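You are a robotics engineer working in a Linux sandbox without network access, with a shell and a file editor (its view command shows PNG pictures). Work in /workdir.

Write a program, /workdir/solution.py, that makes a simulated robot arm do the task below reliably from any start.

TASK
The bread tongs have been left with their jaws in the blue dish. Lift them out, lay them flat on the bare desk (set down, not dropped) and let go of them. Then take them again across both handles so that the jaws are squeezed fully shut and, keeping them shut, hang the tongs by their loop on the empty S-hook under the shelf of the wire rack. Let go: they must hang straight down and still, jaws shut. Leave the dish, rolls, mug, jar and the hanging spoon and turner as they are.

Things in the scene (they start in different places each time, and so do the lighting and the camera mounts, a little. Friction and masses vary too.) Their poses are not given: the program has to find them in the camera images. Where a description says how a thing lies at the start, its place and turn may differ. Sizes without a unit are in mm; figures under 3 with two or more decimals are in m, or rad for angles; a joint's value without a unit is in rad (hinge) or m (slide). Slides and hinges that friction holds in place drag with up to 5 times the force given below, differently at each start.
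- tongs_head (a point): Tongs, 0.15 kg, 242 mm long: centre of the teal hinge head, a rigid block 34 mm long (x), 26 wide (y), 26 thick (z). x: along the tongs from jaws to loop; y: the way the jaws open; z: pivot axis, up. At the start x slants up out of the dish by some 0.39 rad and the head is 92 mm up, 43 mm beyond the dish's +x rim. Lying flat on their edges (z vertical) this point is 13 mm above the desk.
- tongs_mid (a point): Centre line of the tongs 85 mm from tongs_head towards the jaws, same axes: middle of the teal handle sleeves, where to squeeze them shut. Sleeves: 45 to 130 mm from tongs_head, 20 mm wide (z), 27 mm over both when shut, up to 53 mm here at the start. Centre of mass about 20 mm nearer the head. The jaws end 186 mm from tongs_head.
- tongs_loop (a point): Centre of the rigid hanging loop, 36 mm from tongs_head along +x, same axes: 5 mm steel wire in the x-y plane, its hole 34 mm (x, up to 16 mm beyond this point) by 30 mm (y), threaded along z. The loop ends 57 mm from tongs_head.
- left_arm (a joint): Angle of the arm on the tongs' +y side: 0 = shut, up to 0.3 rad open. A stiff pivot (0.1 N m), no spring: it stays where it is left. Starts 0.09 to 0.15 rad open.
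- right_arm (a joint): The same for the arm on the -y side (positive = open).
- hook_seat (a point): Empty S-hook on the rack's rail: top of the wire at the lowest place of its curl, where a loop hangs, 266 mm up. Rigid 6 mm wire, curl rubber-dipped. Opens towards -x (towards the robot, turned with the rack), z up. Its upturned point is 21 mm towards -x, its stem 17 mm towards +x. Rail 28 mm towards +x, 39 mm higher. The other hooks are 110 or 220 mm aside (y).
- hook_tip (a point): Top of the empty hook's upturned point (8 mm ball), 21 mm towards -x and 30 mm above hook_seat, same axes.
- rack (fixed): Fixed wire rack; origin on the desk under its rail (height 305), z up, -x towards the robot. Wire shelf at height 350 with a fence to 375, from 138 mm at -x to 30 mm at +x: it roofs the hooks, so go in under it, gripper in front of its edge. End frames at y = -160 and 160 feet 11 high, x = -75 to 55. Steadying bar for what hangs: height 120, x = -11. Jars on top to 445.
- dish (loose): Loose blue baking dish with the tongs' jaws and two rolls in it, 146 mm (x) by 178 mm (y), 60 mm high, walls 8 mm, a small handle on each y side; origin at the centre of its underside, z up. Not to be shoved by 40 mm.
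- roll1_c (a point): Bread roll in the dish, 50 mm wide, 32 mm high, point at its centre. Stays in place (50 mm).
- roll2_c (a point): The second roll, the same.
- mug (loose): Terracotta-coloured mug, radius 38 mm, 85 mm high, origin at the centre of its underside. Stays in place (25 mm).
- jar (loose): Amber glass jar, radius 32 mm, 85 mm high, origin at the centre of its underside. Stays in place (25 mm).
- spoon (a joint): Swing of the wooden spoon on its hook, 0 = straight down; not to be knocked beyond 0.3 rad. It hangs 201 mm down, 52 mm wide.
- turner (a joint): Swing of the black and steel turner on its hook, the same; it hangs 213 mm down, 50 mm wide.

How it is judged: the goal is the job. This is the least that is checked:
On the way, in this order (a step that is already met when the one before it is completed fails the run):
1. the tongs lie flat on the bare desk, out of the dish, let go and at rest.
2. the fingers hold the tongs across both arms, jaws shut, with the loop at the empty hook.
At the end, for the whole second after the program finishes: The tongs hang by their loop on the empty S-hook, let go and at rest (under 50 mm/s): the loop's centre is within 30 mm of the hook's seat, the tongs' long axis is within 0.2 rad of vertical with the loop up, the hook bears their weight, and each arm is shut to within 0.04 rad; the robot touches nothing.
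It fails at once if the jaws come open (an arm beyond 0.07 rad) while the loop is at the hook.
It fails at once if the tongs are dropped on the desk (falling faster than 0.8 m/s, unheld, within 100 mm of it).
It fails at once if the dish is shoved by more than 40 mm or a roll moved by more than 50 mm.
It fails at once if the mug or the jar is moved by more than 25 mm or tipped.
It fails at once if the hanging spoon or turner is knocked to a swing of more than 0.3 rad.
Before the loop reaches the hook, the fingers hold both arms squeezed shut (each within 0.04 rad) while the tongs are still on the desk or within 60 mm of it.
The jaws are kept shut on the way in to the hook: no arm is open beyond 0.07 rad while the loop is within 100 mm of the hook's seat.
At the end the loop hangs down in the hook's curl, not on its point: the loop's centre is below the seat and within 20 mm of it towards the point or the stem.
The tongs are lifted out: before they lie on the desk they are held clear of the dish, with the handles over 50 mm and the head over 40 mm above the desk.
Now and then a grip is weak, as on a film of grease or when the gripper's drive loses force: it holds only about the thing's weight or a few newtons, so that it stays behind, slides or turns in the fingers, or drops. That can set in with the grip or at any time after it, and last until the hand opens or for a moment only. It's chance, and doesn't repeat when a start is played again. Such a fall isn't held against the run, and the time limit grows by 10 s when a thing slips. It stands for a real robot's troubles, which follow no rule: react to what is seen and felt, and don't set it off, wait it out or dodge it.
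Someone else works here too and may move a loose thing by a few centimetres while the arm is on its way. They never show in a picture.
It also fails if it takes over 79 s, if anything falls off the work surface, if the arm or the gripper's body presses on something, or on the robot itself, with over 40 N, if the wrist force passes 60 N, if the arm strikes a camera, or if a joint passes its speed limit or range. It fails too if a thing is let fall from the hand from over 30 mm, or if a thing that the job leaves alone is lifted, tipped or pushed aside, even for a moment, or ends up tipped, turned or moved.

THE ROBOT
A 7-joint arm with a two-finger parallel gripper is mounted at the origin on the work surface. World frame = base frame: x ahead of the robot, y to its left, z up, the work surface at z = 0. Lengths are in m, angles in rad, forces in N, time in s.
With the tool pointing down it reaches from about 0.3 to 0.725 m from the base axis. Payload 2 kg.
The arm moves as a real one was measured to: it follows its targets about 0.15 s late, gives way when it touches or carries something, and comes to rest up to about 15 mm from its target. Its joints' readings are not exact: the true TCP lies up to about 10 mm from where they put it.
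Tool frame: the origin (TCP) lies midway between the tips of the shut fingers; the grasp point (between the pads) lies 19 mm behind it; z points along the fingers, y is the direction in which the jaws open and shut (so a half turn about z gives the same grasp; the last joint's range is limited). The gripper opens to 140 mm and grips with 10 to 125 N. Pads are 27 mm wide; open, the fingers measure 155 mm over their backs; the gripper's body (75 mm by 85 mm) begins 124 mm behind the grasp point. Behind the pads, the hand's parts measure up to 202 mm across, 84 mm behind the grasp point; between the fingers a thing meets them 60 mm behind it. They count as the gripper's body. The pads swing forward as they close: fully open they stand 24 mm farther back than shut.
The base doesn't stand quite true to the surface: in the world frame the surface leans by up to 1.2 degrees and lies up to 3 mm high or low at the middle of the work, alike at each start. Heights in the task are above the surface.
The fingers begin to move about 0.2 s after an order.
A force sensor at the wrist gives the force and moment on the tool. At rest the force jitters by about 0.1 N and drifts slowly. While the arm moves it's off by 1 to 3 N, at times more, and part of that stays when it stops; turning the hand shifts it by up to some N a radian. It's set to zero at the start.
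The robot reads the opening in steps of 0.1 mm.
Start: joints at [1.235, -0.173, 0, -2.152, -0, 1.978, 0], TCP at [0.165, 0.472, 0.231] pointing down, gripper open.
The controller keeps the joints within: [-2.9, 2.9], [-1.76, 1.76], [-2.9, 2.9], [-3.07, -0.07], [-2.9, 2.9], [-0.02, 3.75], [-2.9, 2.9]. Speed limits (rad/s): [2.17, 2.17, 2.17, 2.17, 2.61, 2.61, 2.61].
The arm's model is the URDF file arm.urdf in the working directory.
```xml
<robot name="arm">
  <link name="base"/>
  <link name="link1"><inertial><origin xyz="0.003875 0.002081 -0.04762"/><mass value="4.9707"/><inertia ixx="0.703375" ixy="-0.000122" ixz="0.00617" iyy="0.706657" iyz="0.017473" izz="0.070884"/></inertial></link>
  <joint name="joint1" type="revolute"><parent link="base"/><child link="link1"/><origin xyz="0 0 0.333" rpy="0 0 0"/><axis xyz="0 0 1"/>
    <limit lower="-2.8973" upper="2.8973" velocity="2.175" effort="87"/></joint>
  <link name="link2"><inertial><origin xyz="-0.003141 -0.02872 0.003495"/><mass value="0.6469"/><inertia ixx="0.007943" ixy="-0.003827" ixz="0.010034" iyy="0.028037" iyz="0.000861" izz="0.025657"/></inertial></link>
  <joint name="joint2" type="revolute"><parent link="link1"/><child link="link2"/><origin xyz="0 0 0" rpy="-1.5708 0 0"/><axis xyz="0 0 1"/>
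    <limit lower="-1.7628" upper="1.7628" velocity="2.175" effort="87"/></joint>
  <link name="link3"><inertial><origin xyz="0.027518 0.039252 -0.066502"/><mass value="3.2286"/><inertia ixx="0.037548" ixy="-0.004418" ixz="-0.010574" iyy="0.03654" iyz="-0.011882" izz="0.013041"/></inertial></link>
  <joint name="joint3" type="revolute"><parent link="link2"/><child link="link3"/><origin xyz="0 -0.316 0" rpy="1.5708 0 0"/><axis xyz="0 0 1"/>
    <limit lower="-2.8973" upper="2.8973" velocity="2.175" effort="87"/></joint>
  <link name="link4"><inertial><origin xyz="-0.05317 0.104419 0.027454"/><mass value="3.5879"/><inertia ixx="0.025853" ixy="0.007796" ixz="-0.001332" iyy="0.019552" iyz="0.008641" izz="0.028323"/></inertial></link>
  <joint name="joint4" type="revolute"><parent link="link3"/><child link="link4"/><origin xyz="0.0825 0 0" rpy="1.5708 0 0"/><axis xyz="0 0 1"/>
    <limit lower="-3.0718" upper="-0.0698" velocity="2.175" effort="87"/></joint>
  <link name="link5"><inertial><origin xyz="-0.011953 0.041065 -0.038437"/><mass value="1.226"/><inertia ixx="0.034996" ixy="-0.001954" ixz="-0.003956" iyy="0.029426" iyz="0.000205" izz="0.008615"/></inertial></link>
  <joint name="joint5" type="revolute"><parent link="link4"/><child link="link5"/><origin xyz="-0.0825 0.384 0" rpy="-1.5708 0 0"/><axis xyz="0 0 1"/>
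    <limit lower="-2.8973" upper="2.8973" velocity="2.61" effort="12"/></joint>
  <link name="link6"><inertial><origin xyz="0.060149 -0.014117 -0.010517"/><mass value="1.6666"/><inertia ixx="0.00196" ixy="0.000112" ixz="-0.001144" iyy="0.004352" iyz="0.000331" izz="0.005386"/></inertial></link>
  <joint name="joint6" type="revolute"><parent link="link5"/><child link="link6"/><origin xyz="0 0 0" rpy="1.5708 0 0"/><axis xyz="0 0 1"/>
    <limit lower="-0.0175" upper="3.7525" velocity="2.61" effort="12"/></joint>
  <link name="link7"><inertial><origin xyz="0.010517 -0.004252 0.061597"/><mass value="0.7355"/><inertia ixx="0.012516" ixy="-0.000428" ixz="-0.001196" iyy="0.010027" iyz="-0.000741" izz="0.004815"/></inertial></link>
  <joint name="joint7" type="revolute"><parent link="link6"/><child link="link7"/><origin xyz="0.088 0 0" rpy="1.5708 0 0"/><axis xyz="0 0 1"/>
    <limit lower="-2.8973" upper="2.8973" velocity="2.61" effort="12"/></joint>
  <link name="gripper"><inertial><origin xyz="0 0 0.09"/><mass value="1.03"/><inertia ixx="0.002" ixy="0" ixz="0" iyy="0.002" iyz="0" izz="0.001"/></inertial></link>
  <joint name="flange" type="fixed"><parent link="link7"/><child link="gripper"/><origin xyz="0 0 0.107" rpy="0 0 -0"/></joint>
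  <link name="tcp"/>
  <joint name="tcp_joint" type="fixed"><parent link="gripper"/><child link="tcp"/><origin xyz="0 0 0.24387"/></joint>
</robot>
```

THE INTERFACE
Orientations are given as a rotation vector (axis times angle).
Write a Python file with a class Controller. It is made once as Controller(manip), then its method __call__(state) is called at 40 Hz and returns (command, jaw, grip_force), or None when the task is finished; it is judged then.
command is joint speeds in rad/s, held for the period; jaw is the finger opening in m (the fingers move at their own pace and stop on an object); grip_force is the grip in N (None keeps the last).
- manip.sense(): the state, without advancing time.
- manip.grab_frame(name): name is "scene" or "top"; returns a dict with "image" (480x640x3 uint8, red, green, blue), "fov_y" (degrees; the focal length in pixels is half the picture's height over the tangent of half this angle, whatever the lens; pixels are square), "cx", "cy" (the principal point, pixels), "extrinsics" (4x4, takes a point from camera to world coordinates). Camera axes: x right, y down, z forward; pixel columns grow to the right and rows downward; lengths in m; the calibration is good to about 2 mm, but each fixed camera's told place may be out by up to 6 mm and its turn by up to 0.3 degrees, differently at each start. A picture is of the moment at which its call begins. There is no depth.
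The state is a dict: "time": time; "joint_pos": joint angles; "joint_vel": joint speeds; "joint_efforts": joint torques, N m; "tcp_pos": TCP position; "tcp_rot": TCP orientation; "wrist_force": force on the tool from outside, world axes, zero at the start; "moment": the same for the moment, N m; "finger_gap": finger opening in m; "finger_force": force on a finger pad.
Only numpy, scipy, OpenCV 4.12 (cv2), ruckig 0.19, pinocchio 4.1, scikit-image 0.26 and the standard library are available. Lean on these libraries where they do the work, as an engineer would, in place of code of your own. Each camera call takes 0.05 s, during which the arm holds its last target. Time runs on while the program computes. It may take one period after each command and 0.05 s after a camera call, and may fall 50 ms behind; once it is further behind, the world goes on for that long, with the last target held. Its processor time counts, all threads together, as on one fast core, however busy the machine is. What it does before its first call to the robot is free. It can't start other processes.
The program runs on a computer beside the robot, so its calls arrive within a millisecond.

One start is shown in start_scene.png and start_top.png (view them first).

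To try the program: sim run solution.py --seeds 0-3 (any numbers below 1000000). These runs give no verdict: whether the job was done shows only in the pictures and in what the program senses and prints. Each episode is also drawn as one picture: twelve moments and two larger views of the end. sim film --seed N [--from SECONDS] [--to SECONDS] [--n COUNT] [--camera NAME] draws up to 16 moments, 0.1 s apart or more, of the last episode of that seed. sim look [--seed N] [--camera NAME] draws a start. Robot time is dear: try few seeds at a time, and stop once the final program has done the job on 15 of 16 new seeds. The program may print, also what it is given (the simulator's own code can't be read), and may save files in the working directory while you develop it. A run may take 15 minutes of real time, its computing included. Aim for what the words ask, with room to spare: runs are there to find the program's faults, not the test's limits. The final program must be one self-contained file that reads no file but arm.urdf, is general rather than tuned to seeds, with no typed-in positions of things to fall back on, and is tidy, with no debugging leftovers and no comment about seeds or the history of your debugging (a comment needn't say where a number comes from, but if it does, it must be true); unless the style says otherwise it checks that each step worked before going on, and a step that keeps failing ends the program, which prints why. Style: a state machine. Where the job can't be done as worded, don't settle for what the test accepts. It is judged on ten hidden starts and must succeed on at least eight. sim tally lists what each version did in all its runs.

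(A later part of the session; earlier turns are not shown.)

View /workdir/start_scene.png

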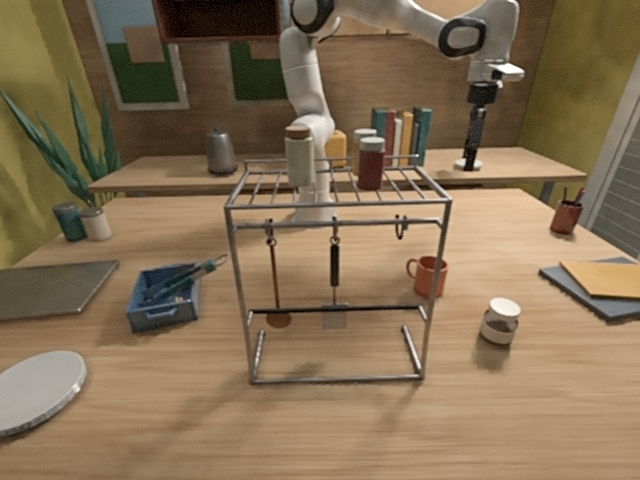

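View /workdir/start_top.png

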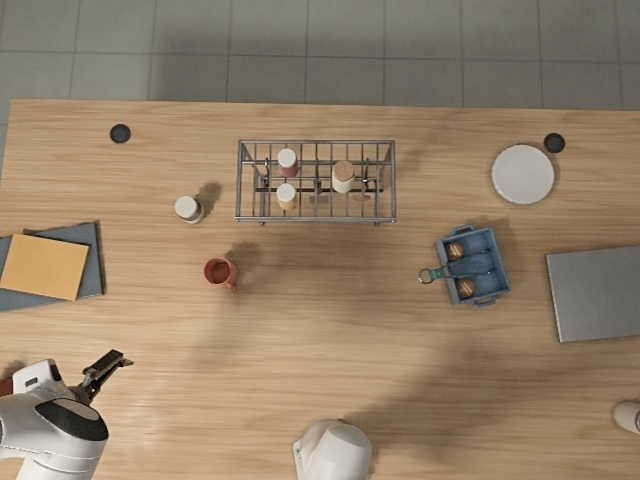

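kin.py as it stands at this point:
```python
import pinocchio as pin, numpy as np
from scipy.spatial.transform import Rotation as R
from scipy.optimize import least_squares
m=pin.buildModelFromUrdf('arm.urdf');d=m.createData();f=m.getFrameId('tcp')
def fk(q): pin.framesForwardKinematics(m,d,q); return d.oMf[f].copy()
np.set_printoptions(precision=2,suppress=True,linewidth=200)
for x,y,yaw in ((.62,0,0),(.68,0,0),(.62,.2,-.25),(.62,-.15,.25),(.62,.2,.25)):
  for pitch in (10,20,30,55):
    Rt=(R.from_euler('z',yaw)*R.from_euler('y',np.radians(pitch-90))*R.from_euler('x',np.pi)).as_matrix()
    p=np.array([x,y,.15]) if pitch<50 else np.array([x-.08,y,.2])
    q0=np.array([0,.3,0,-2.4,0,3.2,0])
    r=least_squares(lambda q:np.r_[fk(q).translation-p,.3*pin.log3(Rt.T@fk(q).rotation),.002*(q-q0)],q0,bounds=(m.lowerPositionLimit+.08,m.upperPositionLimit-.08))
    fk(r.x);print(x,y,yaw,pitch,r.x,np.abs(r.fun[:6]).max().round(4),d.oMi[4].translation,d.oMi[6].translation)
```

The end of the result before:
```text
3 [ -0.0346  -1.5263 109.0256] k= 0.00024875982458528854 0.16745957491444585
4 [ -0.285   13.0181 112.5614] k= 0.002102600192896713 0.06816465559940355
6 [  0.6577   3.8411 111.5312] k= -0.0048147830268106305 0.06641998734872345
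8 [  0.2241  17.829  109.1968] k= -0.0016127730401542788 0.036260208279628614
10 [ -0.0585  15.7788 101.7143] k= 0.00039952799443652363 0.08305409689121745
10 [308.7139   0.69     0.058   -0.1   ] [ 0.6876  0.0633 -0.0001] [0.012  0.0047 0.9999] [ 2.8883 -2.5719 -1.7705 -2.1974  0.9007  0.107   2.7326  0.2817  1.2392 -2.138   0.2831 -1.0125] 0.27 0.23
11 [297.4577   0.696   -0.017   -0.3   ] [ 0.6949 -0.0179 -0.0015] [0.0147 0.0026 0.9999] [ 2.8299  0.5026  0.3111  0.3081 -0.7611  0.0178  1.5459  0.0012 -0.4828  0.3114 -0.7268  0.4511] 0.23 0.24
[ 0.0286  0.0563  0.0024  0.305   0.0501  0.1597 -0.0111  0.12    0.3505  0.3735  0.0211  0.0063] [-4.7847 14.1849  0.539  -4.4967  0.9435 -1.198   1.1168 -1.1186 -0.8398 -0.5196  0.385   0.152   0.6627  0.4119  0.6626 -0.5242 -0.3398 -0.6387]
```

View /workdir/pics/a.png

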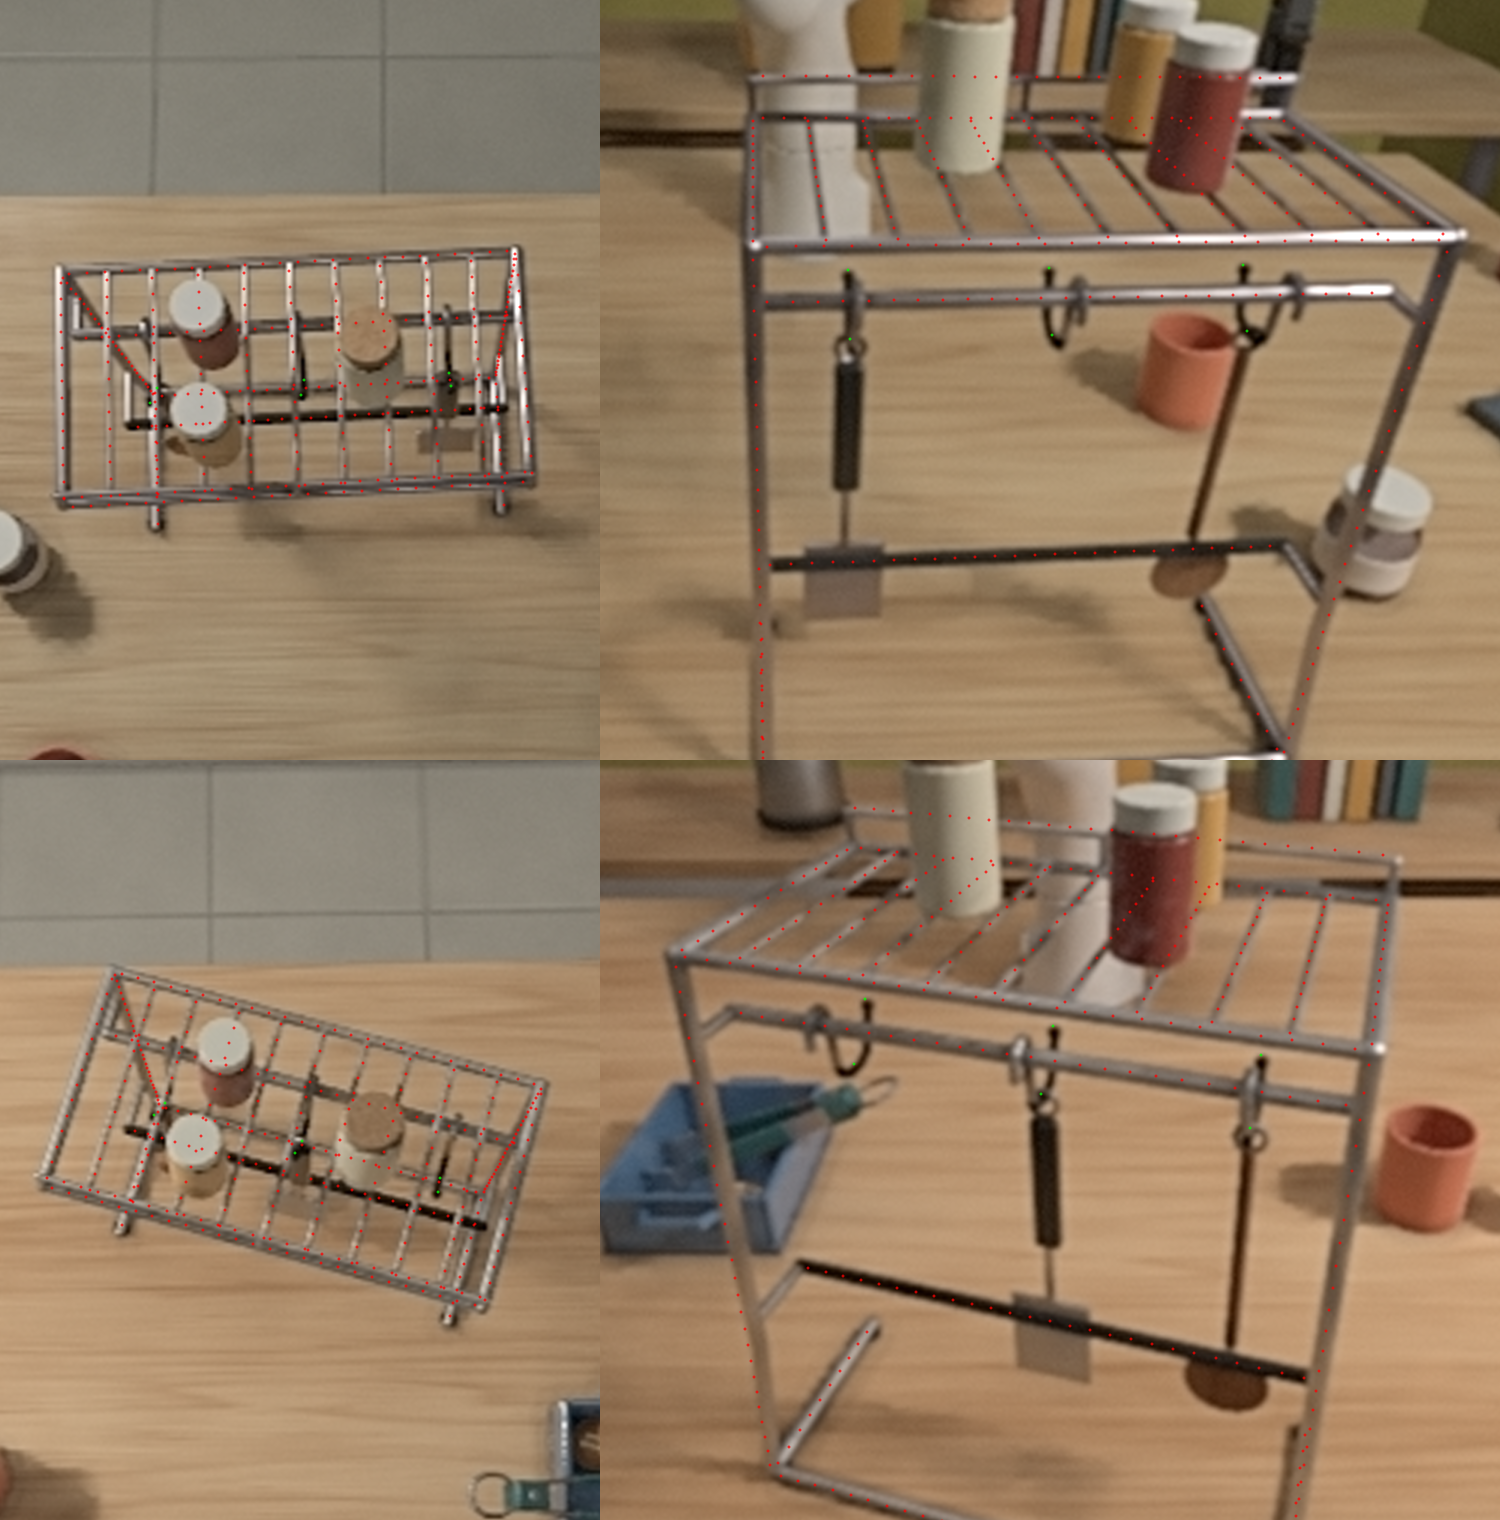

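```bash
cd /workdir; cat > kin.py <<'E'
import pinocchio as pin, numpy as np
from scipy.spatial.transform import Rotation as R
m=pin.buildModelFromUrdf('arm.urdf');d=m.createData();f=m.getFrameId('tcp')
def fk(q): pin.framesForwardKinematics(m,d,q); return d.oMf[f].homogeneous.copy()
def pose(r=(0,0,0),p=(0,0,0)):
    T=np.eye(4);T[:3,:3]=pin.exp3(np.array(r,float));T[:3,3]=p;return T
def swivel(q):
    fk(q);S=np.array([0,0,.333]);w=d.oMi[6].translation-S;e=d.oMi[4].translation-S;w/=np.linalg.norm(w)
    l=np.cross([0,0,1],w);l/=np.linalg.norm(l);return np.arctan2(e@l,e@np.cross(w,l))
def ik(T,q,sw):
    q=q.copy()
    for i in range(30):
        F=fk(q);e=np.r_[T[:3,3]-F[:3,3],pin.log3(T[:3,:3]@F[:3,:3].T),sw-swivel(q)]
        J=pin.computeFrameJacobian(m,d,q,f,pin.LOCAL_WORLD_ALIGNED);s=swivel(q)
        J=np.vstack([J,[(swivel(q+1e-5*k)-s)/1e-5 for k in np.eye(7)]])
        dq=np.linalg.solve(J.T@J+1e-5*np.eye(7),J.T@e);q+=dq*min(1,.3/(abs(dq).max()+1e-9))
        if abs(e).max()<1e-4:break
    return q
np.set_printoptions(precision=2,suppress=True,linewidth=200)
G=pose(p=(-.072,0,-.005))@pose((0,np.radians(15),0))@pose((0,np.pi,0))
for x,y,yaw in ((.61,0,0),(.69,0,0),(.66,.22,-.25),(.62,-.12,.25),(.64,.22,.2),(.66,-.12,-.3)):
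 for sw in (-.7,.7):
  H=pose((0,0,yaw),(x,y,.266))
  def L(dx,dz,b): return H@pose((0,np.radians(b-90),0),(dx,0,dz))@pose(p=(-.036,0,0))@G
  T0=pose((0,0,1.57),(.34,-.03,.2))@G
  q=ik(T0,np.array([0,-.3,0,-2.6,0,2.3,1.5]),0);Q=[q];T=T0;s0=0
  for T1 in(L(-.14,.03,35),L(-.02,.03,35),L(0,-.015,2)):
    for s in np.linspace(0,1,20):
        q=ik(pose(p=T[:3,3]+s*(T1[:3,3]-T[:3,3]))@pose(s*pin.log3(T1[:3,:3]@T[:3,:3].T))@pose(pin.log3(T[:3,:3])),q,s0+s*(sw-s0));Q.append(q)
    T=T1;s0=sw
  Q=np.array(Q);print(x,y,yaw,sw,Q[20],Q[40],Q[-1],np.minimum(Q-m.lowerPositionLimit,m.upperPositionLimit-Q).min(0),abs(np.diff(Q,axis=0)).max().round(2))
print(Q[0])
E
python kin.py
```

```text
0.61 0 0 -0.7 [ 0.31 -1.22 -0.61 -3.17 -1.02  2.58  3.74] [ 0.85 -0.8  -0.99 -2.76 -1.45  2.64  4.14] [ 1.42 -0.7  -1.66 -2.76 -3.15  2.27  5.55] [ 1.48  0.55  1.24 -0.1  -0.25  1.02 -2.65] 0.21
0.61 0 0 0.7 [-0.31 -1.22  0.61 -3.17  1.02  2.58  2.54] [-0.85 -0.8   0.99 -2.76  1.45  2.64  2.14] [-1.42 -0.7   1.66 -2.76  3.15  2.27  0.73] [ 1.48  0.55  1.24 -0.1  -0.25  1.02  0.36] 0.12
0.69 0 0 -0.7 [ 0.67 -0.88 -0.86 -2.89 -1.37  2.65  4.07] [ 1.22 -0.7  -1.27 -2.52 -1.5   2.63  4.18] [ 1.71 -0.73 -1.84 -2.51 -3.1   2.33  5.53] [ 1.19  0.88  1.06  0.17 -0.2   1.04 -2.63] 0.23
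0.69 0 0 0.7 [-0.67 -0.88  0.86 -2.89  1.37  2.65  2.21] [-1.22 -0.7   1.27 -2.52  1.5   2.63  2.1 ] [-1.71 -0.73  1.84 -2.51  3.1   2.33  0.75] [ 1.19  0.88  1.06  0.18 -0.2   1.04  0.68] 0.11
0.66 0.22 -0.25 -0.7 [ 2.05 -0.72 -1.08 -2.5  -1.42  1.83  5.08] [ 2.11 -0.67 -1.35 -2.3  -1.5   1.99  4.9 ] [ 2.59 -0.75 -1.92 -2.39 -2.34  1.65  5.49] [ 0.31  0.98  0.98  0.29  0.56  1.48 -2.59] 0.23
0.66 0.22 -0.25 0.7 [-0.37 -0.73  1.17 -2.62  0.14  2.68  4.1 ] [-0.9  -0.68  1.45 -2.42  0.38  2.78  3.76] [-1.37 -0.76  1.93 -2.27 -1.84  2.72  6.05] [ 1.53  0.98  0.97  0.25  1.05  0.66 -3.16] 0.29
0.62 -0.12 0.25 -0.7 [ 0.09 -0.89 -0.86 -2.92 -0.19  2.7   2.35] [ 0.69 -0.73 -1.21 -2.67 -0.63  2.85  2.85] [ 1.59 -0.88 -2.3  -2.6  -0.89  3.95  2.65] [ 1.31  0.87  0.59  0.15  0.68 -0.2  -1.25] 1.54
0.62 -0.12 0.25 0.7 [-1.55 -0.91  0.77 -2.8   1.38  1.89  1.33] [-1.58 -0.74  1.06 -2.57  1.51  2.1   1.47] [-2.16 -0.71  1.74 -2.67  2.48  1.7   0.76] [0.74 0.86 1.16 0.28 0.42 1.59 1.26] 0.1
0.64 0.22 0.2 -0.7 [ 1.14 -0.93 -0.78 -2.9  -1.43  2.43  4.38] [ 1.57 -0.71 -1.19 -2.55 -1.55  2.49  4.41] [ 2.08 -0.72 -1.8  -2.59 -2.91  2.14  5.48] [ 0.82  0.83  1.09  0.14 -0.02  1.22 -2.59] 0.23
0.64 0.22 0.2 0.7 [-0.16 -0.89  0.88 -2.94  1.12  2.79  2.68] [-0.78 -0.7   1.28 -2.56  1.37  2.76  2.39] [-1.29 -0.73  1.83 -2.49  3.32  2.48  0.65] [ 1.61  0.84  1.07  0.12 -0.43  0.85  0.22] 0.14
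0.66 -0.12 -0.3 -0.7 [ 0.59 -0.95 -0.77 -2.93 -1.41  2.45  4.34] [ 1.02 -0.72 -1.17 -2.57 -1.54  2.5   4.39] [ 1.54 -0.72 -1.79 -2.6  -2.93  2.15  5.49] [ 1.36  0.81  1.11  0.14 -0.03  1.21 -2.59] 0.22
0.66 -0.12 -0.3 0.7 [-0.65 -0.91  0.86 -2.96  1.12  2.78  2.67] [-1.27 -0.71  1.25 -2.58  1.38  2.75  2.36] [-1.78 -0.72  1.82 -2.52  3.31  2.47  0.66] [ 1.11  0.85  1.08  0.11 -0.41  0.87  0.23] 0.14
[-0.07 -0.66 -0.   -2.69 -0.29  2.04  1.64]
```

```bash
cd /workdir; sed -i '/^G=pose/,$d' kin.py; cat > k2.py <<'E'
from kin import *
for a in (0,12):
 G=pose(p=(-.072,0,-.005))@pose((0,np.radians(a),0))@pose((0,np.pi,0))
 for x in (.6,.7):
  for yaw in (.15,.25,.55):
   for sw in (-.3,0,.3,.6):
    H=pose((0,0,yaw),(x,0,.266))
    def L(dx,dz,b): return H@pose((0,np.radians(b-90),0),(dx,0,dz))@pose(p=(-.036,0,0))@G
    q=np.array([-.3,0,0,-2.4,2.5,2.2,.5]);Q=[]
    for args in((-.05,0,2),(0,-.015,2),(-.01,0,18),(-.02,.03,35),(-.07,.03,35),(-.13,.03,35)):
        q=ik(L(*args),q,sw);Q.append(q)
    print(a,x,yaw,sw,Q[-1],Q[3],Q[1],Q[0][3:5])
E
python k2.py
```

```text
0 0.6 0.15 -0.3 [ 0.31 -1.03 -0.27 -3.08  2.16  3.32  0.79] [ 0.46 -0.52 -0.57 -2.68  2.89  3.12 -0.09] [ 1.98 -0.39 -2.31 -2.81  2.65  1.79 -0.22] [-2.96  2.56]
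0 0.6 0.15 0 [ 0.07 -1.21 -0.   -3.36  1.15  3.07  1.94] [ 0.03 -0.49 -0.   -2.78  2.36  3.    0.7 ] [-0.19  0.24 -0.   -2.84  2.8   1.67  0.02] [-2.99  2.72]
0 0.6 0.15 0.3 [-0.13 -1.2   0.28 -3.31  1.53  2.85  1.74] [-0.46 -0.58  0.52 -2.85  2.15  2.79  1.1 ] [-2.34 -0.38  2.3  -2.85  2.99  1.59  0.28] [-3.01  2.93]
0 0.6 0.15 0.6 [-0.36 -1.29  0.54 -3.31  1.66  2.59  1.75] [-0.79 -0.78  0.85 -2.9   2.09  2.56  1.34] [-1.95 -0.64  2.08 -2.86  3.19  1.57  0.55] [-3.02  3.16]
0 0.6 0.25 -0.3 [-0.04 -1.14 -0.29 -3.29  0.98  2.94  1.71] [ 0.48 -0.55 -0.54 -2.73  2.24  3.09  0.54] [ 1.93 -0.4  -2.33 -2.77  2.46  1.86 -0.16] [-2.9   2.35]
0 0.6 0.25 0 [-0.25 -1.08 -0.   -3.24  1.36  2.73  1.49] [-0.05 -0.5  -0.   -2.82  2.    2.87  0.94] [-0.3   0.25 -0.   -2.8   2.59  1.68  0.05] [-2.93  2.48]
0 0.6 0.25 0.3 [-0.54 -1.11  0.28 -3.22  1.53  2.46  1.44] [-0.59 -0.59  0.51 -2.87  1.96  2.62  1.14] [-2.49 -0.39  2.31 -2.82  2.76  1.54  0.28] [-2.96  2.66]
0 0.6 0.25 0.6 [-0.8  -1.22  0.53 -3.22  1.65  2.18  1.45] [-0.93 -0.78  0.84 -2.9   1.98  2.36  1.28] [-2.1  -0.65  2.08 -2.84  2.98  1.46  0.54] [-2.99  2.89]
0 0.6 0.55 -0.3 [-0.24 -0.61 -0.49 -2.88  1.03  2.4   1.12] [ 0.31 -0.47 -0.66 -2.74  1.29  2.68  1.1 ] [ 1.89 -0.46 -2.45 -2.57  1.94  1.95  0.07] [-2.66  1.81]
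0 0.6 0.55 0 [-0.76 -0.53 -0.   -2.85  1.24  2.15  1.  ] [-0.39 -0.36 -0.   -2.72  1.48  2.41  1.03] [-0.52  0.35  0.   -2.6   2.06  1.7   0.17] [-2.68  1.93]
0 0.6 0.55 0.3 [-1.3  -0.6   0.5  -2.84  1.39  1.88  0.93] [-1.11 -0.47  0.66 -2.72  1.61  2.14  1.02] [-2.9  -0.45  2.43 -2.62  2.21  1.46  0.3 ] [-2.7   2.07]
0 0.6 0.55 0.6 [-1.68 -0.78  0.81 -2.83  1.51  1.61  0.9 ] [-1.49 -0.69  0.98 -2.73  1.72  1.87  1.04] [-2.52 -0.69  2.12 -2.66  2.4   1.25  0.46] [-2.73  2.25]
0 0.7 0.15 -0.3 [-2.73  0.55  2.61 -2.71  2.7   3.12  0.11] [-2.06  0.31  1.98 -2.37  3.    3.11 -0.2 ] [-0.86  0.49  0.66 -2.52  2.73  1.93 -0.18] [-2.68  2.69]
0 0.7 0.15 0 [-0.01 -0.53 -0.   -2.82  2.24  2.97  0.81] [ 0.01 -0.17 -0.   -2.47  2.39  2.98  0.67] [-0.13  0.37  0.   -2.54  2.85  1.83  0.07] [-2.7   2.81]
0 0.7 0.15 0.3 [ 2.66  0.62 -2.65 -2.89  2.08  2.75  1.13] [ 2.15  0.34 -2.14 -2.55  2.19  2.77  1.06] [ 0.62  0.48 -0.67 -2.55  2.99  1.76  0.32] [-2.72  2.96]
0 0.7 0.15 0.6 [ 2.33  0.8  -2.32 -2.93  2.04  2.51  1.33] [ 1.89  0.62 -1.91 -2.6   2.14  2.54  1.3 ] [ 1.01  0.72 -0.97 -2.56  3.15  1.74  0.57] [-2.72  3.12]
0 0.7 0.25 -0.3 [-2.76  0.58  2.63 -2.79  1.97  3.05  0.77] [-2.09  0.32  2.06 -2.42  2.32  3.09  0.45] [-0.91  0.5   0.64 -2.48  2.55  1.98 -0.11] [-2.63  2.49]
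0 0.7 0.25 0 [-0.16 -0.52 -0.   -2.85  1.87  2.8   1.01] [-0.05 -0.17 -0.   -2.51  2.07  2.87  0.88] [-0.21  0.39  0.   -2.51  2.67  1.83  0.11] [-2.66  2.6 ]
0 0.7 0.25 0.3 [ 2.46  0.61 -2.64 -2.88  1.88  2.53  1.14] [ 2.07  0.35 -2.15 -2.56  2.03  2.63  1.1 ] [ 0.51  0.49 -0.65 -2.53  2.81  1.71  0.34] [-2.68  2.75]
0 0.7 0.25 0.6 [ 2.1   0.79 -2.32 -2.91  1.92  2.27  1.25] [ 1.8   0.62 -1.92 -2.6   2.05  2.38  1.25] [ 0.91  0.72 -0.96 -2.55  2.98  1.64  0.59] [-2.7   2.93]
0 0.7 0.55 -0.3 [-2.82  0.4   2.32 -2.64  1.18  2.56  1.1 ] [-2.11  0.3   1.88 -2.45  1.34  2.74  1.09] [-0.96  0.57  0.56 -2.3   2.03  2.03  0.16] [-2.41  1.94]
0 0.7 0.55 0 [-0.55 -0.26 -0.   -2.62  1.38  2.3   1.  ] [-0.3  -0.08 -0.   -2.43  1.53  2.48  1.04] [-0.39  0.48  0.   -2.33  2.17  1.8   0.28] [-2.43  2.07]
0 0.7 0.55 0.3 [ 1.71  0.39 -2.32 -2.61  1.53  2.04  0.97] [ 1.51  0.3  -1.87 -2.44  1.67  2.22  1.05] [ 0.2   0.56 -0.57 -2.35  2.32  1.59  0.42] [-2.46  2.22]
0 0.7 0.55 0.6 [ 1.36  0.64 -2.03 -2.62  1.66  1.77  0.98] [ 1.34  0.59 -1.78 -2.45  1.8   1.96  1.09] [ 0.57  0.76 -0.91 -2.38  2.51  1.41  0.59] [-2.49  2.41]
12 0.6 0.15 -0.3 [ 0.03 -0.65 -0.42 -2.73  3.45  3.52 -0.8 ] [ 0.75 -0.45 -0.65 -2.51  2.43  3.44  0.51] [ 1.42 -0.3  -1.65 -2.78  2.78  2.23 -0.17] [-2.93  2.72]
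12 0.6 0.15 0 [-0.11 -1.13 -0.   -3.24  0.55  2.8   2.42] [ 0.1  -0.51 -0.   -2.88  1.01  3.1   2.09] [-0.13  0.    0.   -2.81  2.82  2.13  0.11] [-2.96  2.75]
12 0.6 0.15 0.3 [-0.28 -1.12  0.27 -3.19  0.98  2.67  2.16] [-0.45 -0.57  0.53 -2.82  1.42  2.84  1.82] [-1.64 -0.3   1.61 -2.83  2.87  2.05  0.38] [-2.98  2.82]
12 0.6 0.15 0.6 [-0.51 -1.19  0.51 -3.16  1.25  2.46  2.01] [-0.82 -0.76  0.85 -2.81  1.57  2.57  1.78] [-1.58 -0.6   1.67 -2.84  2.96  1.98  0.65] [-3.    2.91]
12 0.6 0.25 -0.3 [-0.08 -1.05 -0.29 -3.18  0.35  2.79  2.3 ] [ 0.38 -0.58 -0.53 -2.93  0.21  3.12  2.51] [ 1.42 -0.3  -1.72 -2.75  2.57  2.27 -0.07] [-2.89  2.48]
12 0.6 0.25 0 [-0.24 -1.01 -0.   -3.14  0.82  2.68  2.  ] [-0.   -0.5  -0.   -2.83  1.14  2.95  1.83] [-0.22  0.02  0.   -2.78  2.61  2.11  0.18] [-2.92  2.51]
12 0.6 0.25 0.3 [-0.5  -1.03  0.28 -3.1   1.14  2.49  1.8 ] [-0.56 -0.57  0.52 -2.79  1.42  2.69  1.67] [-1.8  -0.3   1.66 -2.81  2.68  1.97  0.41] [-2.96  2.59]
12 0.6 0.25 0.6 [-0.79 -1.12  0.52 -3.08  1.33  2.24  1.7 ] [-0.94 -0.76  0.84 -2.78  1.56  2.42  1.64] [-1.71 -0.6   1.68 -2.83  2.78  1.85  0.66] [-2.98  2.7 ]
12 0.6 0.55 -0.3 [-0.16 -0.66 -0.44 -2.85  0.68  2.49  1.54] [ 0.36 -0.49 -0.63 -2.71  0.73  2.75  1.69] [ 1.58 -0.33 -2.02 -2.6   1.97  2.26  0.23] [-2.7   1.83]
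12 0.6 0.55 0 [-0.61 -0.59 -0.   -2.81  0.98  2.29  1.33] [-0.29 -0.38 -0.   -2.66  1.1   2.54  1.44] [-0.43  0.14  0.   -2.63  2.05  2.01  0.34] [-2.72  1.92]
12 0.6 0.55 0.3 [-1.1  -0.65  0.44 -2.78  1.18  2.05  1.21] [-0.98 -0.47  0.63 -2.64  1.32  2.28  1.33] [-2.39 -0.33  1.99 -2.65  2.16  1.77  0.47] [-2.74  2.02]
12 0.6 0.55 0.6 [-1.47 -0.81  0.74 -2.76  1.33  1.79  1.13] [-1.37 -0.68  0.94 -2.62  1.48  2.02  1.28] [-2.17 -0.61  1.8  -2.68  2.29  1.55  0.61] [-2.77  2.16]
12 0.7 0.15 -0.3 [ 0.61 -0.43 -0.68 -2.46  2.86  3.43 -0.03] [ 1.5  -0.28 -1.42 -2.15  2.6   3.46  0.28] [ 2.07 -0.38 -2.21 -2.47  2.83  2.33 -0.16] [-2.62  2.79]
12 0.7 0.15 0 [ 0.04 -0.54 -0.   -2.89  1.04  3.06  2.03] [ 0.09 -0.17 -0.   -2.55  1.16  3.09  1.94] [-0.09  0.21  0.   -2.49  2.84  2.24  0.13] [-2.65  2.8 ]
12 0.7 0.15 0.3 [-0.47 -0.6   0.5  -2.84  1.41  2.8   1.79] [-1.   -0.33  1.03 -2.5   1.48  2.84  1.76] [-2.23 -0.37  2.18 -2.51  2.87  2.16  0.41] [-2.67  2.84]
12 0.7 0.15 0.6 [-0.85 -0.78  0.82 -2.83  1.56  2.53  1.75] [-1.28 -0.6   1.24 -2.5   1.63  2.57  1.75] [-1.92 -0.64  1.93 -2.53  2.93  2.09  0.68] [-2.69  2.89]
12 0.7 0.25 -0.3 [ 0.32 -0.6  -0.51 -2.92  0.41  3.07  2.28] [ 0.93 -0.34 -1.03 -2.64  0.11  3.16  2.6 ] [ 2.05 -0.39 -2.24 -2.44  2.62  2.36 -0.05] [-2.59  2.57]
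12 0.7 0.25 0 [-0.1  -0.52 -0.   -2.83  1.14  2.88  1.76] [ 0.01 -0.17 -0.   -2.52  1.21  2.96  1.76] [-0.16  0.23  0.   -2.47  2.64  2.22  0.21] [-2.62  2.58]
12 0.7 0.25 0.3 [-0.65 -0.58  0.51 -2.79  1.4   2.62  1.61] [-1.08 -0.33  1.02 -2.49  1.47  2.71  1.64] [-2.33 -0.38  2.21 -2.5   2.69  2.09  0.46] [-2.65  2.64]
12 0.7 0.25 0.6 [-1.03 -0.77  0.82 -2.79  1.55  2.35  1.58] [-1.36 -0.6   1.23 -2.48  1.62  2.44  1.63] [-2.02 -0.65  1.94 -2.52  2.78  1.97  0.7 ] [-2.68  2.72]
12 0.7 0.55 -0.3 [-2.8   0.42  2.39 -2.61  0.72  2.64  1.58] [-2.1   0.31  1.92 -2.42  0.71  2.79  1.73] [-1.06  0.44  0.76 -2.31  2.01  2.33  0.31] [-2.42  1.92]
12 0.7 0.55 0 [-0.44 -0.29 -0.   -2.57  1.07  2.43  1.36] [-0.22 -0.09 -0.   -2.37  1.11  2.58  1.48] [-0.32  0.32  0.   -2.33  2.1   2.1   0.43] [-2.44  2.01]
12 0.7 0.55 0.3 [ 1.87  0.4  -2.38 -2.54  1.28  2.19  1.25] [ 1.59  0.3  -1.89 -2.35  1.35  2.34  1.38] [ 0.44  0.44 -0.77 -2.36  2.22  1.88  0.56] [-2.47  2.13]
12 0.7 0.55 0.6 [ 1.5   0.64 -2.09 -2.53  1.45  1.93  1.2 ] [ 1.4   0.58 -1.8  -2.34  1.53  2.08  1.34] [ 0.78  0.68 -1.12 -2.39  2.36  1.68  0.71] [-2.5   2.27]
```

```bash
cd /workdir; cat > k2.py <<'E'
from kin import *
LO=m.lowerPositionLimit;HI=m.upperPositionLimit
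def ik(T,q,ref,w):
    q=q.copy()
    for i in range(60):
        J=pin.computeFrameJacobian(m,d,q,f,pin.LOCAL_WORLD_ALIGNED);F=fk(q)
        e=np.r_[T[:3,3]-F[:3,3],pin.log3(T[:3,:3]@F[:3,:3].T)]
        over=np.clip(q,LO+.2,HI-.2)-q;wl=(over!=0)*1e-3
        dq=np.linalg.solve(J.T@J+np.diag(w+wl+1e-5),J.T@e+w*(ref-q)+wl*over);q+=dq*min(1,.3/(abs(dq).max()+1e-9))
        if abs(dq).max()<1e-4:break
    return q,abs(e).max(),i
for a in (10,):
 G=pose(p=(-.072,0,-.005))@pose((0,np.radians(a),0))@pose((0,np.pi,0))
 for x in (.6,.7):
  for yaw in (.15,.25,.4,.6):
    H=pose((0,0,yaw),(x,0,.266))
    def L(dx,dz,b): return H@pose((0,np.radians(b-90),0),(dx,0,dz))@pose(p=(-.036,0,0))@G
    ref=np.array([0,0,0,-2.4,2.6,2.2,.3]);q=ref;Q=[];w=np.array([1,0,1,0,5,0,0])*1e-5
    print(x,yaw)
    for args in((-.06,0,2),(0,-.015,2),(-.01,0,18),(-.02,.03,35),(-.07,.03,35),(-.13,.03,35)):
        q,e,i=ik(L(*args),q,ref,w);print('   ',args,q,round(e,4),i)
E
python k2.py
```

```text
0.6 0.15
    (-0.06, 0, 2) [ 0.05 -0.17 -0.28 -3.    2.73  2.08  0.08] 0.0003 12
    (0, -0.015, 2) [-0.12  0.03 -0.02 -2.82  2.81  2.06  0.09] 0.0004 12
    (-0.01, 0, 18) [-0.08 -0.27  0.01 -2.77  2.7   2.67  0.3 ] 0.0 6
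    (-0.02, 0.03, 35) [ 0.62 -0.43 -0.58 -2.52  2.61  3.38  0.31] 0.0001 10
    (-0.07, 0.03, 35) [ 0.48 -0.59 -0.47 -2.65  2.62  3.41  0.28] 0.0 6
    (-0.13, 0.03, 35) [ 0.39 -0.81 -0.43 -2.79  2.63  3.5   0.22] 0.0 6
0.6 0.25
    (-0.06, 0, 2) [-0.13 -0.12 -0.22 -2.95  2.48  2.05  0.17] 0.0002 9
    (0, -0.015, 2) [-0.11  0.05 -0.12 -2.79  2.61  2.04  0.16] 0.0 4
    (-0.01, 0, 18) [-0.04 -0.25 -0.1  -2.77  2.44  2.62  0.42] 0.0 9
    (-0.02, 0.03, 35) [ 0.85 -0.52 -0.87 -2.47  2.62  3.43  0.09] 0.0001 13
    (-0.07, 0.03, 35) [ 0.67 -0.66 -0.76 -2.59  2.63  3.47  0.04] 0.0 6
    (-0.13, 0.03, 35) [ 0.51 -0.85 -0.69 -2.72  2.64  3.55 -0.05] 0.0 6
0.6 0.4
    (-0.06, 0, 2) [-0.26 -0.04 -0.23 -2.86  2.16  1.98  0.27] 0.0001 10
    (0, -0.015, 2) [-0.15  0.1  -0.2  -2.72  2.32  1.99  0.25] 0.0 9
    (-0.01, 0, 18) [-0.13 -0.21 -0.13 -2.74  2.09  2.49  0.58] 0.0001 10
    (-0.02, 0.03, 35) [-1.69 -1.57  1.15 -2.78  1.97  1.34  1.55] 0.0001 21
    (-0.07, 0.03, 35) [-1.71 -1.57  1.07 -2.87  1.87  1.27  1.45] 0.0001 3
    (-0.13, 0.03, 35) [-1.78 -1.57  0.96 -2.95  1.73  1.18  1.32] 0.0003 3
0.6 0.6
    (-0.06, 0, 2) [-0.23  0.1  -0.39 -2.68  1.83  1.86  0.37] 0.0001 13
    (0, -0.015, 2) [-0.11  0.2  -0.35 -2.6   2.    1.88  0.36] 0.0001 11
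    (-0.01, 0, 18) [-0.28 -0.11 -0.13 -2.64  1.73  2.3   0.68] 0.0001 12
    (-0.02, 0.03, 35) [-1.98 -1.58  1.16 -2.64  1.99  1.05  1.32] 0.0001 20
    (-0.07, 0.03, 35) [-2.07 -1.58  1.12 -2.69  1.9   0.96  1.2 ] 0.0001 3
    (-0.13, 0.03, 35) [-2.21 -1.58  1.07 -2.71  1.78  0.84  1.03] 0.0001 3
0.7 0.15
    (-0.06, 0, 2) [-0.13  0.07 -0.02 -2.7   2.8   2.14  0.13] 0.0003 11
    (0, -0.015, 2) [-0.28  0.24  0.17 -2.5   2.84  2.18  0.08] 0.0004 11
    (-0.01, 0, 18) [-0.02  0.01 -0.03 -2.45  2.71  2.71  0.3 ] 0.0001 12
    (-0.02, 0.03, 35) [-0.32 -0.18  0.41 -2.51  1.5   3.04  1.64] 0.0005 17
    (-0.07, 0.03, 35) [-0.45 -0.36  0.51 -2.66  1.56  2.94  1.62] 0.0004 13
    (-0.13, 0.03, 35) [-1.36 -1.57  1.16 -2.89  1.92  1.71  1.85] 0.0001 34
0.7 0.25
    (-0.06, 0, 2) [-0.11  0.09 -0.12 -2.66  2.58  2.11  0.22] 0.0 6
    (0, -0.015, 2) [-0.09  0.25 -0.08 -2.48  2.65  2.14  0.21] 0.0 6
    (-0.01, 0, 18) [-0.05  0.02 -0.05 -2.46  2.45  2.65  0.46] 0.0 7
    (-0.02, 0.03, 35) [-0.43 -0.19  0.43 -2.5   1.45  2.9   1.56] 0.0003 17
    (-0.07, 0.03, 35) [-0.67 -0.39  0.6  -2.64  1.53  2.74  1.52] 0.0002 17
    (-0.13, 0.03, 35) [-1.56 -1.57  1.15 -2.84  1.95  1.51  1.68] 0.0001 22
0.7 0.4
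    (-0.06, 0, 2) [-0.14  0.16 -0.21 -2.58  2.28  2.04  0.33] 0.0 10
    (0, -0.015, 2) [-0.08  0.29 -0.17 -2.43  2.39  2.08  0.33] 0.0 8
    (-0.01, 0, 18) [-0.09  0.05 -0.1  -2.44  2.12  2.53  0.63] 0.0001 10
    (-0.02, 0.03, 35) [-0.5  -0.16  0.37 -2.46  1.34  2.72  1.47] 0.0002 16
    (-0.07, 0.03, 35) [-0.87 -0.34  0.63 -2.57  1.42  2.53  1.39] 0.0002 26
    (-0.13, 0.03, 35) [-1.87 -1.57  1.15 -2.73  1.98  1.23  1.46] 0.0001 17
0.7 0.6
    (-0.06, 0, 2) [-0.03  0.29 -0.45 -2.43  1.98  1.87  0.47] 0.0001 16
    (0, -0.015, 2) [ 0.04  0.39 -0.41 -2.32  2.11  1.91  0.48] 0.0 12
    (-0.01, 0, 18) [-0.05  0.14 -0.27 -2.35  1.78  2.32  0.76] 0.0001 12
    (-0.02, 0.03, 35) [-0.35 -0.06  0.08 -2.35  1.17  2.51  1.37] 0.0002 13
    (-0.07, 0.03, 35) [-0.66 -0.16  0.29 -2.43  1.18  2.41  1.3 ] 0.0001 14
    (-0.13, 0.03, 35) [-1.02 -0.27  0.5  -2.51  1.2   2.24  1.21] 0.0001 22
```

```bash
cd /workdir; mkdir -p log; cat > geo.py <<'E'
import collections
import cv2
import numpy as np
import pinocchio as pin
import ruckig
from scipy.interpolate import CubicSpline
from scipy.optimize import least_squares
from scipy.spatial import cKDTree

cv2.setNumThreads(1)
inv = np.linalg.inv
norm = np.linalg.norm
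DT = 0.025


# ---------------------------------------------------------------- geometry

def pose(rotvec=(0, 0, 0), at=(0, 0, 0)):
    T = np.eye(4)
    T[:3, :3] = pin.exp3(np.array(rotvec, float))
    T[:3, 3] = at
    return T


def shift(x=0.0, y=0.0, z=0.0):
    return pose(at=(x, y, z))


def placed(at, yaw, slant=0.0):
    """Pose whose x axis points along `yaw` and rises by `slant`."""
    return pose((0, 0, yaw), at) @ pose((0, -slant, 0))


def heading(T):
    return np.arctan2(-T[0, 1], T[1, 1])


def wrap(angle):
    return (angle + np.pi) % (2 * np.pi) - np.pi


def apply(T, points):
    return np.asarray(points) @ T[:3, :3].T + T[:3, 3]


def between(A, B, step=0.02, turn=0.1):
    """Poses on the straight way from A (left out) to B."""
    rot, way = pin.log3(B[:3, :3] @ A[:3, :3].T), B[:3, 3] - A[:3, 3]
    count = int(max(norm(way) / step, norm(rot) / turn)) + 1
    return [shift(*(A[:3, 3] + s * way)) @ pose(s * rot) @ shift(*-A[:3, 3]) @ A
            for s in np.arange(1, count + 1) / count]


def through(corners, **spacing):
    return [T for A, B in zip(corners, corners[1:]) for T in between(A, B, **spacing)]


# ---------------------------------------------------------------- the arm

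class Arm:
    """Kinematics in the desk frame."""

    def __init__(self):
        self.model = pin.buildModelFromUrdf("arm.urdf")
        self.data = self.model.createData()
        self.frame = self.model.getFrameId("tcp")
        self.low = self.model.lowerPositionLimit + 0.14
        self.high = self.model.upperPositionLimit - 0.14
        self.base = np.eye(4)

    def tcp(self, q):
        pin.framesForwardKinematics(self.model, self.data, q)
        return self.base @ self.data.oMf[self.frame].homogeneous

    def linearise(self, q, tool):
        """Pose and Jacobian of the frame `tool`, which is given relative to the TCP."""
        J = pin.computeFrameJacobian(self.model, self.data, q, self.frame, pin.LOCAL)
        hand = self.tcp(q)
        J[:3] -= pin.skew(tool[:3, 3]) @ J[3:]
        return hand @ tool, np.vstack([hand[:3, :3] @ J[:3], hand[:3, :3] @ J[3:]])

    def solve(self, poses, guess, tool=np.eye(4), start=None, twist=0.003):
        """Smooth joint path that takes `tool` through `poses`, away from the joint limits.

        `twist` is the scale of the turn about the vertical that may be given up for that.
        Returns the path, the worst miss in m and the path's cost.
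        """
        Q, count = np.array(guess, float), len(poses)
        weight = 1 / np.array([2e-4, 2e-4, 2e-4, 0.003, 0.003, twist])
        steps = np.eye(count) - np.eye(count, k=-1)
        first = np.zeros_like(Q)
        if start is None:
            steps[0] = 0
        else:
            first[0] = start
        steps, first = steps / 0.08, first / 0.08
        smooth = np.kron(steps.T @ steps, np.eye(7))
        upright = np.array([0, 0, 1.5, 0, 0, 0, 0])
        for _ in range(40):
            over = np.clip(Q, self.low, self.high) - Q
            rough = first - steps @ Q
            H = smooth + np.diag((3e3 * (over != 0) + upright + 2).ravel())
            g = 3e3 * over - upright * Q + steps.T @ rough
            cost, miss = (3e3 * over ** 2 + upright * Q ** 2 + rough ** 2).sum(), 0.0
            for i, goal in enumerate(poses):
                T, J = self.linearise(Q[i], tool)
                e = weight * np.r_[goal[:3, 3] - T[:3, 3], 0, 0, 0]
                turn = pin.log3(T[:3, :3] @ goal[:3, :3].T)
                e[3:] = -weight[3:] * turn
                J = weight[:, None] * J
                H[7 * i:7 * i + 7, 7 * i:7 * i + 7] += J.T @ J
                g[i] += J.T @ e
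                cost, miss = cost + e @ e, max(miss, norm(e[:5]) / weight[0])
            step = np.linalg.solve(H, g.ravel()).reshape(Q.shape)
            size = np.abs(step).max()
            Q += step * min(1, 0.25 / size)
            if size < 0.004:
                break
        return Q, max(miss, np.abs(over).max() - 0.08), cost

    def track(self, poses, q, tool=np.eye(4)):
        """First guess of a joint path, found pose by pose from q."""
        path = []
        for goal in poses:
            for _ in range(2):
                T, J = self.linearise(q, tool)
                e = np.r_[goal[:3, 3] - T[:3, 3], pin.log3(goal[:3, :3] @ T[:3, :3].T)]
                q = np.clip(q + J.T @ np.linalg.solve(J @ J.T + 1e-3 * np.eye(6), e), self.low, self.high)
            path.append(q)
        return path
E
cat > k2.py <<'E'
from geo import *
import time
np.set_printoptions(precision=2,suppress=True,linewidth=200)
A=Arm()
G=shift(-.072,0,-.005)@pose((0,np.radians(10),0))@pose((0,np.pi,0))
tool=inv(G)@shift(.036)
for x,y,yaw in ((.6,0,0),(.7,0,0),(.6,0,.15),(.66,.22,-.25),(.6,-.12,.25),(.64,.22,.2),(.66,-.12,-.3)):
  for s in (1,-1):
    H=pose((0,0,yaw),(x,y,.266))
    def L(dx,dz,b): return H@placed((dx,0,dz),0,np.radians(90-b))
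    P=[L(-.13,.03,35)];P+=through(P+[L(-.02,.03,35),L(-.005,0,20),L(0,-.015,2),L(-.06,0,2)])
    g=[[np.arctan2(y,x),-.3,0,-2.6,2.3*s,2.3+np.arccos(T[2,0]),.5*s] for T in P]
    t=time.process_time();Q,miss,c=A.solve(P,g,tool,twist=.15);t=time.process_time()-t
    print(x,y,yaw,s,len(P),Q[0],Q[6],Q[-5],np.array([wrap(heading(A.tcp(Q[i])@tool)-yaw) for i in(0,6,-5)]),round(miss,4),round(c),round(t,2))
E
OMP_NUM_THREADS=1 python k2.py
```

```text
0.6 0 0 1 18 [ 0.17 -0.75 -0.   -2.82  2.76  3.45  0.48] [ 0.14 -0.35 -0.04 -2.52  2.76  3.34  0.43] [-0.03  0.04 -0.13 -2.81  2.76  2.05  0.11] [0.01 0.02 0.18] 0.0001 79 0.01
0.6 0 0 -1 18 [-0.17 -0.75  0.   -2.82 -2.76  3.45 -0.48] [-0.14 -0.35  0.04 -2.52 -2.76  3.34 -0.43] [ 0.03  0.04  0.13 -2.81 -2.76  2.05 -0.11] [-0.01 -0.02 -0.18] 0.0001 79 0.01
0.7 0 0 1 18 [ 0.08 -0.38  0.05 -2.55  2.76  3.35  0.48] [ 0.05 -0.05  0.04 -2.21  2.76  3.36  0.46] [-0.1   0.24 -0.03 -2.5   2.76  2.16  0.16] [-0.   -0.02  0.19] 0.0001 62 0.01
0.7 0 0 -1 18 [-0.08 -0.38 -0.05 -2.55 -2.76  3.35 -0.48] [-0.05 -0.05 -0.04 -2.21 -2.76  3.36 -0.46] [ 0.1   0.24  0.03 -2.5  -2.76  2.16 -0.16] [ 0.    0.02 -0.19] 0.0001 62 0.01
0.6 0 0.15 1 18 [ 0.27 -0.77 -0.27 -2.8   2.73  3.46  0.25] [ 0.32 -0.37 -0.25 -2.52  2.76  3.35  0.32] [ 0.09  0.04 -0.28 -2.81  2.71  2.04  0.14] [-0.07 -0.09  0.05] 0.0001 67 0.01
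0.6 0 0.15 -1 18 [-0.08 -0.71 -0.27 -2.8  -2.76  3.46 -0.74] [ 0.04 -0.35 -0.19 -2.52 -2.76  3.34 -0.54] [ 0.18  0.04 -0.01 -2.81 -2.76  2.05 -0.11] [-0.09 -0.12 -0.33] 0.0001 121 0.01
0.66 0.22 -0.25 1 18 [-0.49 -0.42  1.25 -2.35  2.76  3.5   1.11] [-0.55 -0.08  1.01 -2.21  2.74  3.36  0.58] [-0.44  0.28  0.61 -2.5   2.76  2.22 -0.  ] [0.32 0.52 0.75] 0.0001 407 0.02
0.66 0.22 -0.25 -1 18 [ 0.9  -0.28 -0.09 -2.56 -1.13  2.36 -1.26] [ 0.83 -0.06 -0.21 -2.33 -1.15  2.46 -1.34] [ 0.89  0.39 -0.19 -2.27 -1.92  2.05 -0.44] [-0.01 -0.07 -0.09] 0.0001 54 0.02
0.6 -0.12 0.25 1 18 [ 0.45 -0.87 -0.8  -2.68  2.42  3.59  0.14] [ 0.56 -0.43 -0.71 -2.49  2.5   3.39  0.38] [ 0.11  0.13 -0.6  -2.72  2.41  1.98  0.27] [-0.21 -0.28 -0.08] 0.0001 113 0.02
0.6 -0.12 0.25 -1 18 [ 0.12 -0.57 -0.91 -2.6  -2.76  3.55 -1.21] [ 0.29 -0.34 -0.72 -2.45 -2.76  3.37 -0.78] [ 0.36  0.07 -0.39 -2.77 -2.76  2.08 -0.09] [-0.18 -0.3  -0.62] 0.0001 274 0.01
0.64 0.22 0.2 1 18 [ 0.29 -0.45  0.26 -2.61  2.76  3.36  0.62] [ 0.24 -0.12  0.2  -2.28  2.76  3.35  0.48] [ 0.12  0.19  0.08 -2.57  2.76  2.14  0.13] [0.09 0.11 0.32] 0.0001 96 0.01
0.64 0.22 0.2 -1 18 [ 0.09 -0.47  0.2  -2.61 -2.74  3.36 -0.36] [ 0.09 -0.12  0.16 -2.28 -2.76  3.35 -0.42] [ 0.29  0.19  0.17 -2.57 -2.76  2.12 -0.17] [ 0.1   0.13 -0.06] 0.0001 57 0.01
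0.66 -0.12 -0.3 1 18 [-0.2  -0.47  0.24 -2.63  2.76  3.37  0.61] [-0.26 -0.13  0.19 -2.3   2.76  3.34  0.49] [-0.38  0.18  0.06 -2.59  2.76  2.13  0.13] [0.08 0.1  0.31] 0.0001 93 0.01
0.66 -0.12 -0.3 -1 18 [-0.41 -0.49  0.18 -2.63 -2.74  3.37 -0.36] [-0.42 -0.14  0.15 -2.3  -2.76  3.34 -0.42] [-0.21  0.18  0.17 -2.59 -2.76  2.12 -0.17] [ 0.08  0.12 -0.07] 0.0001 56 0.01
```

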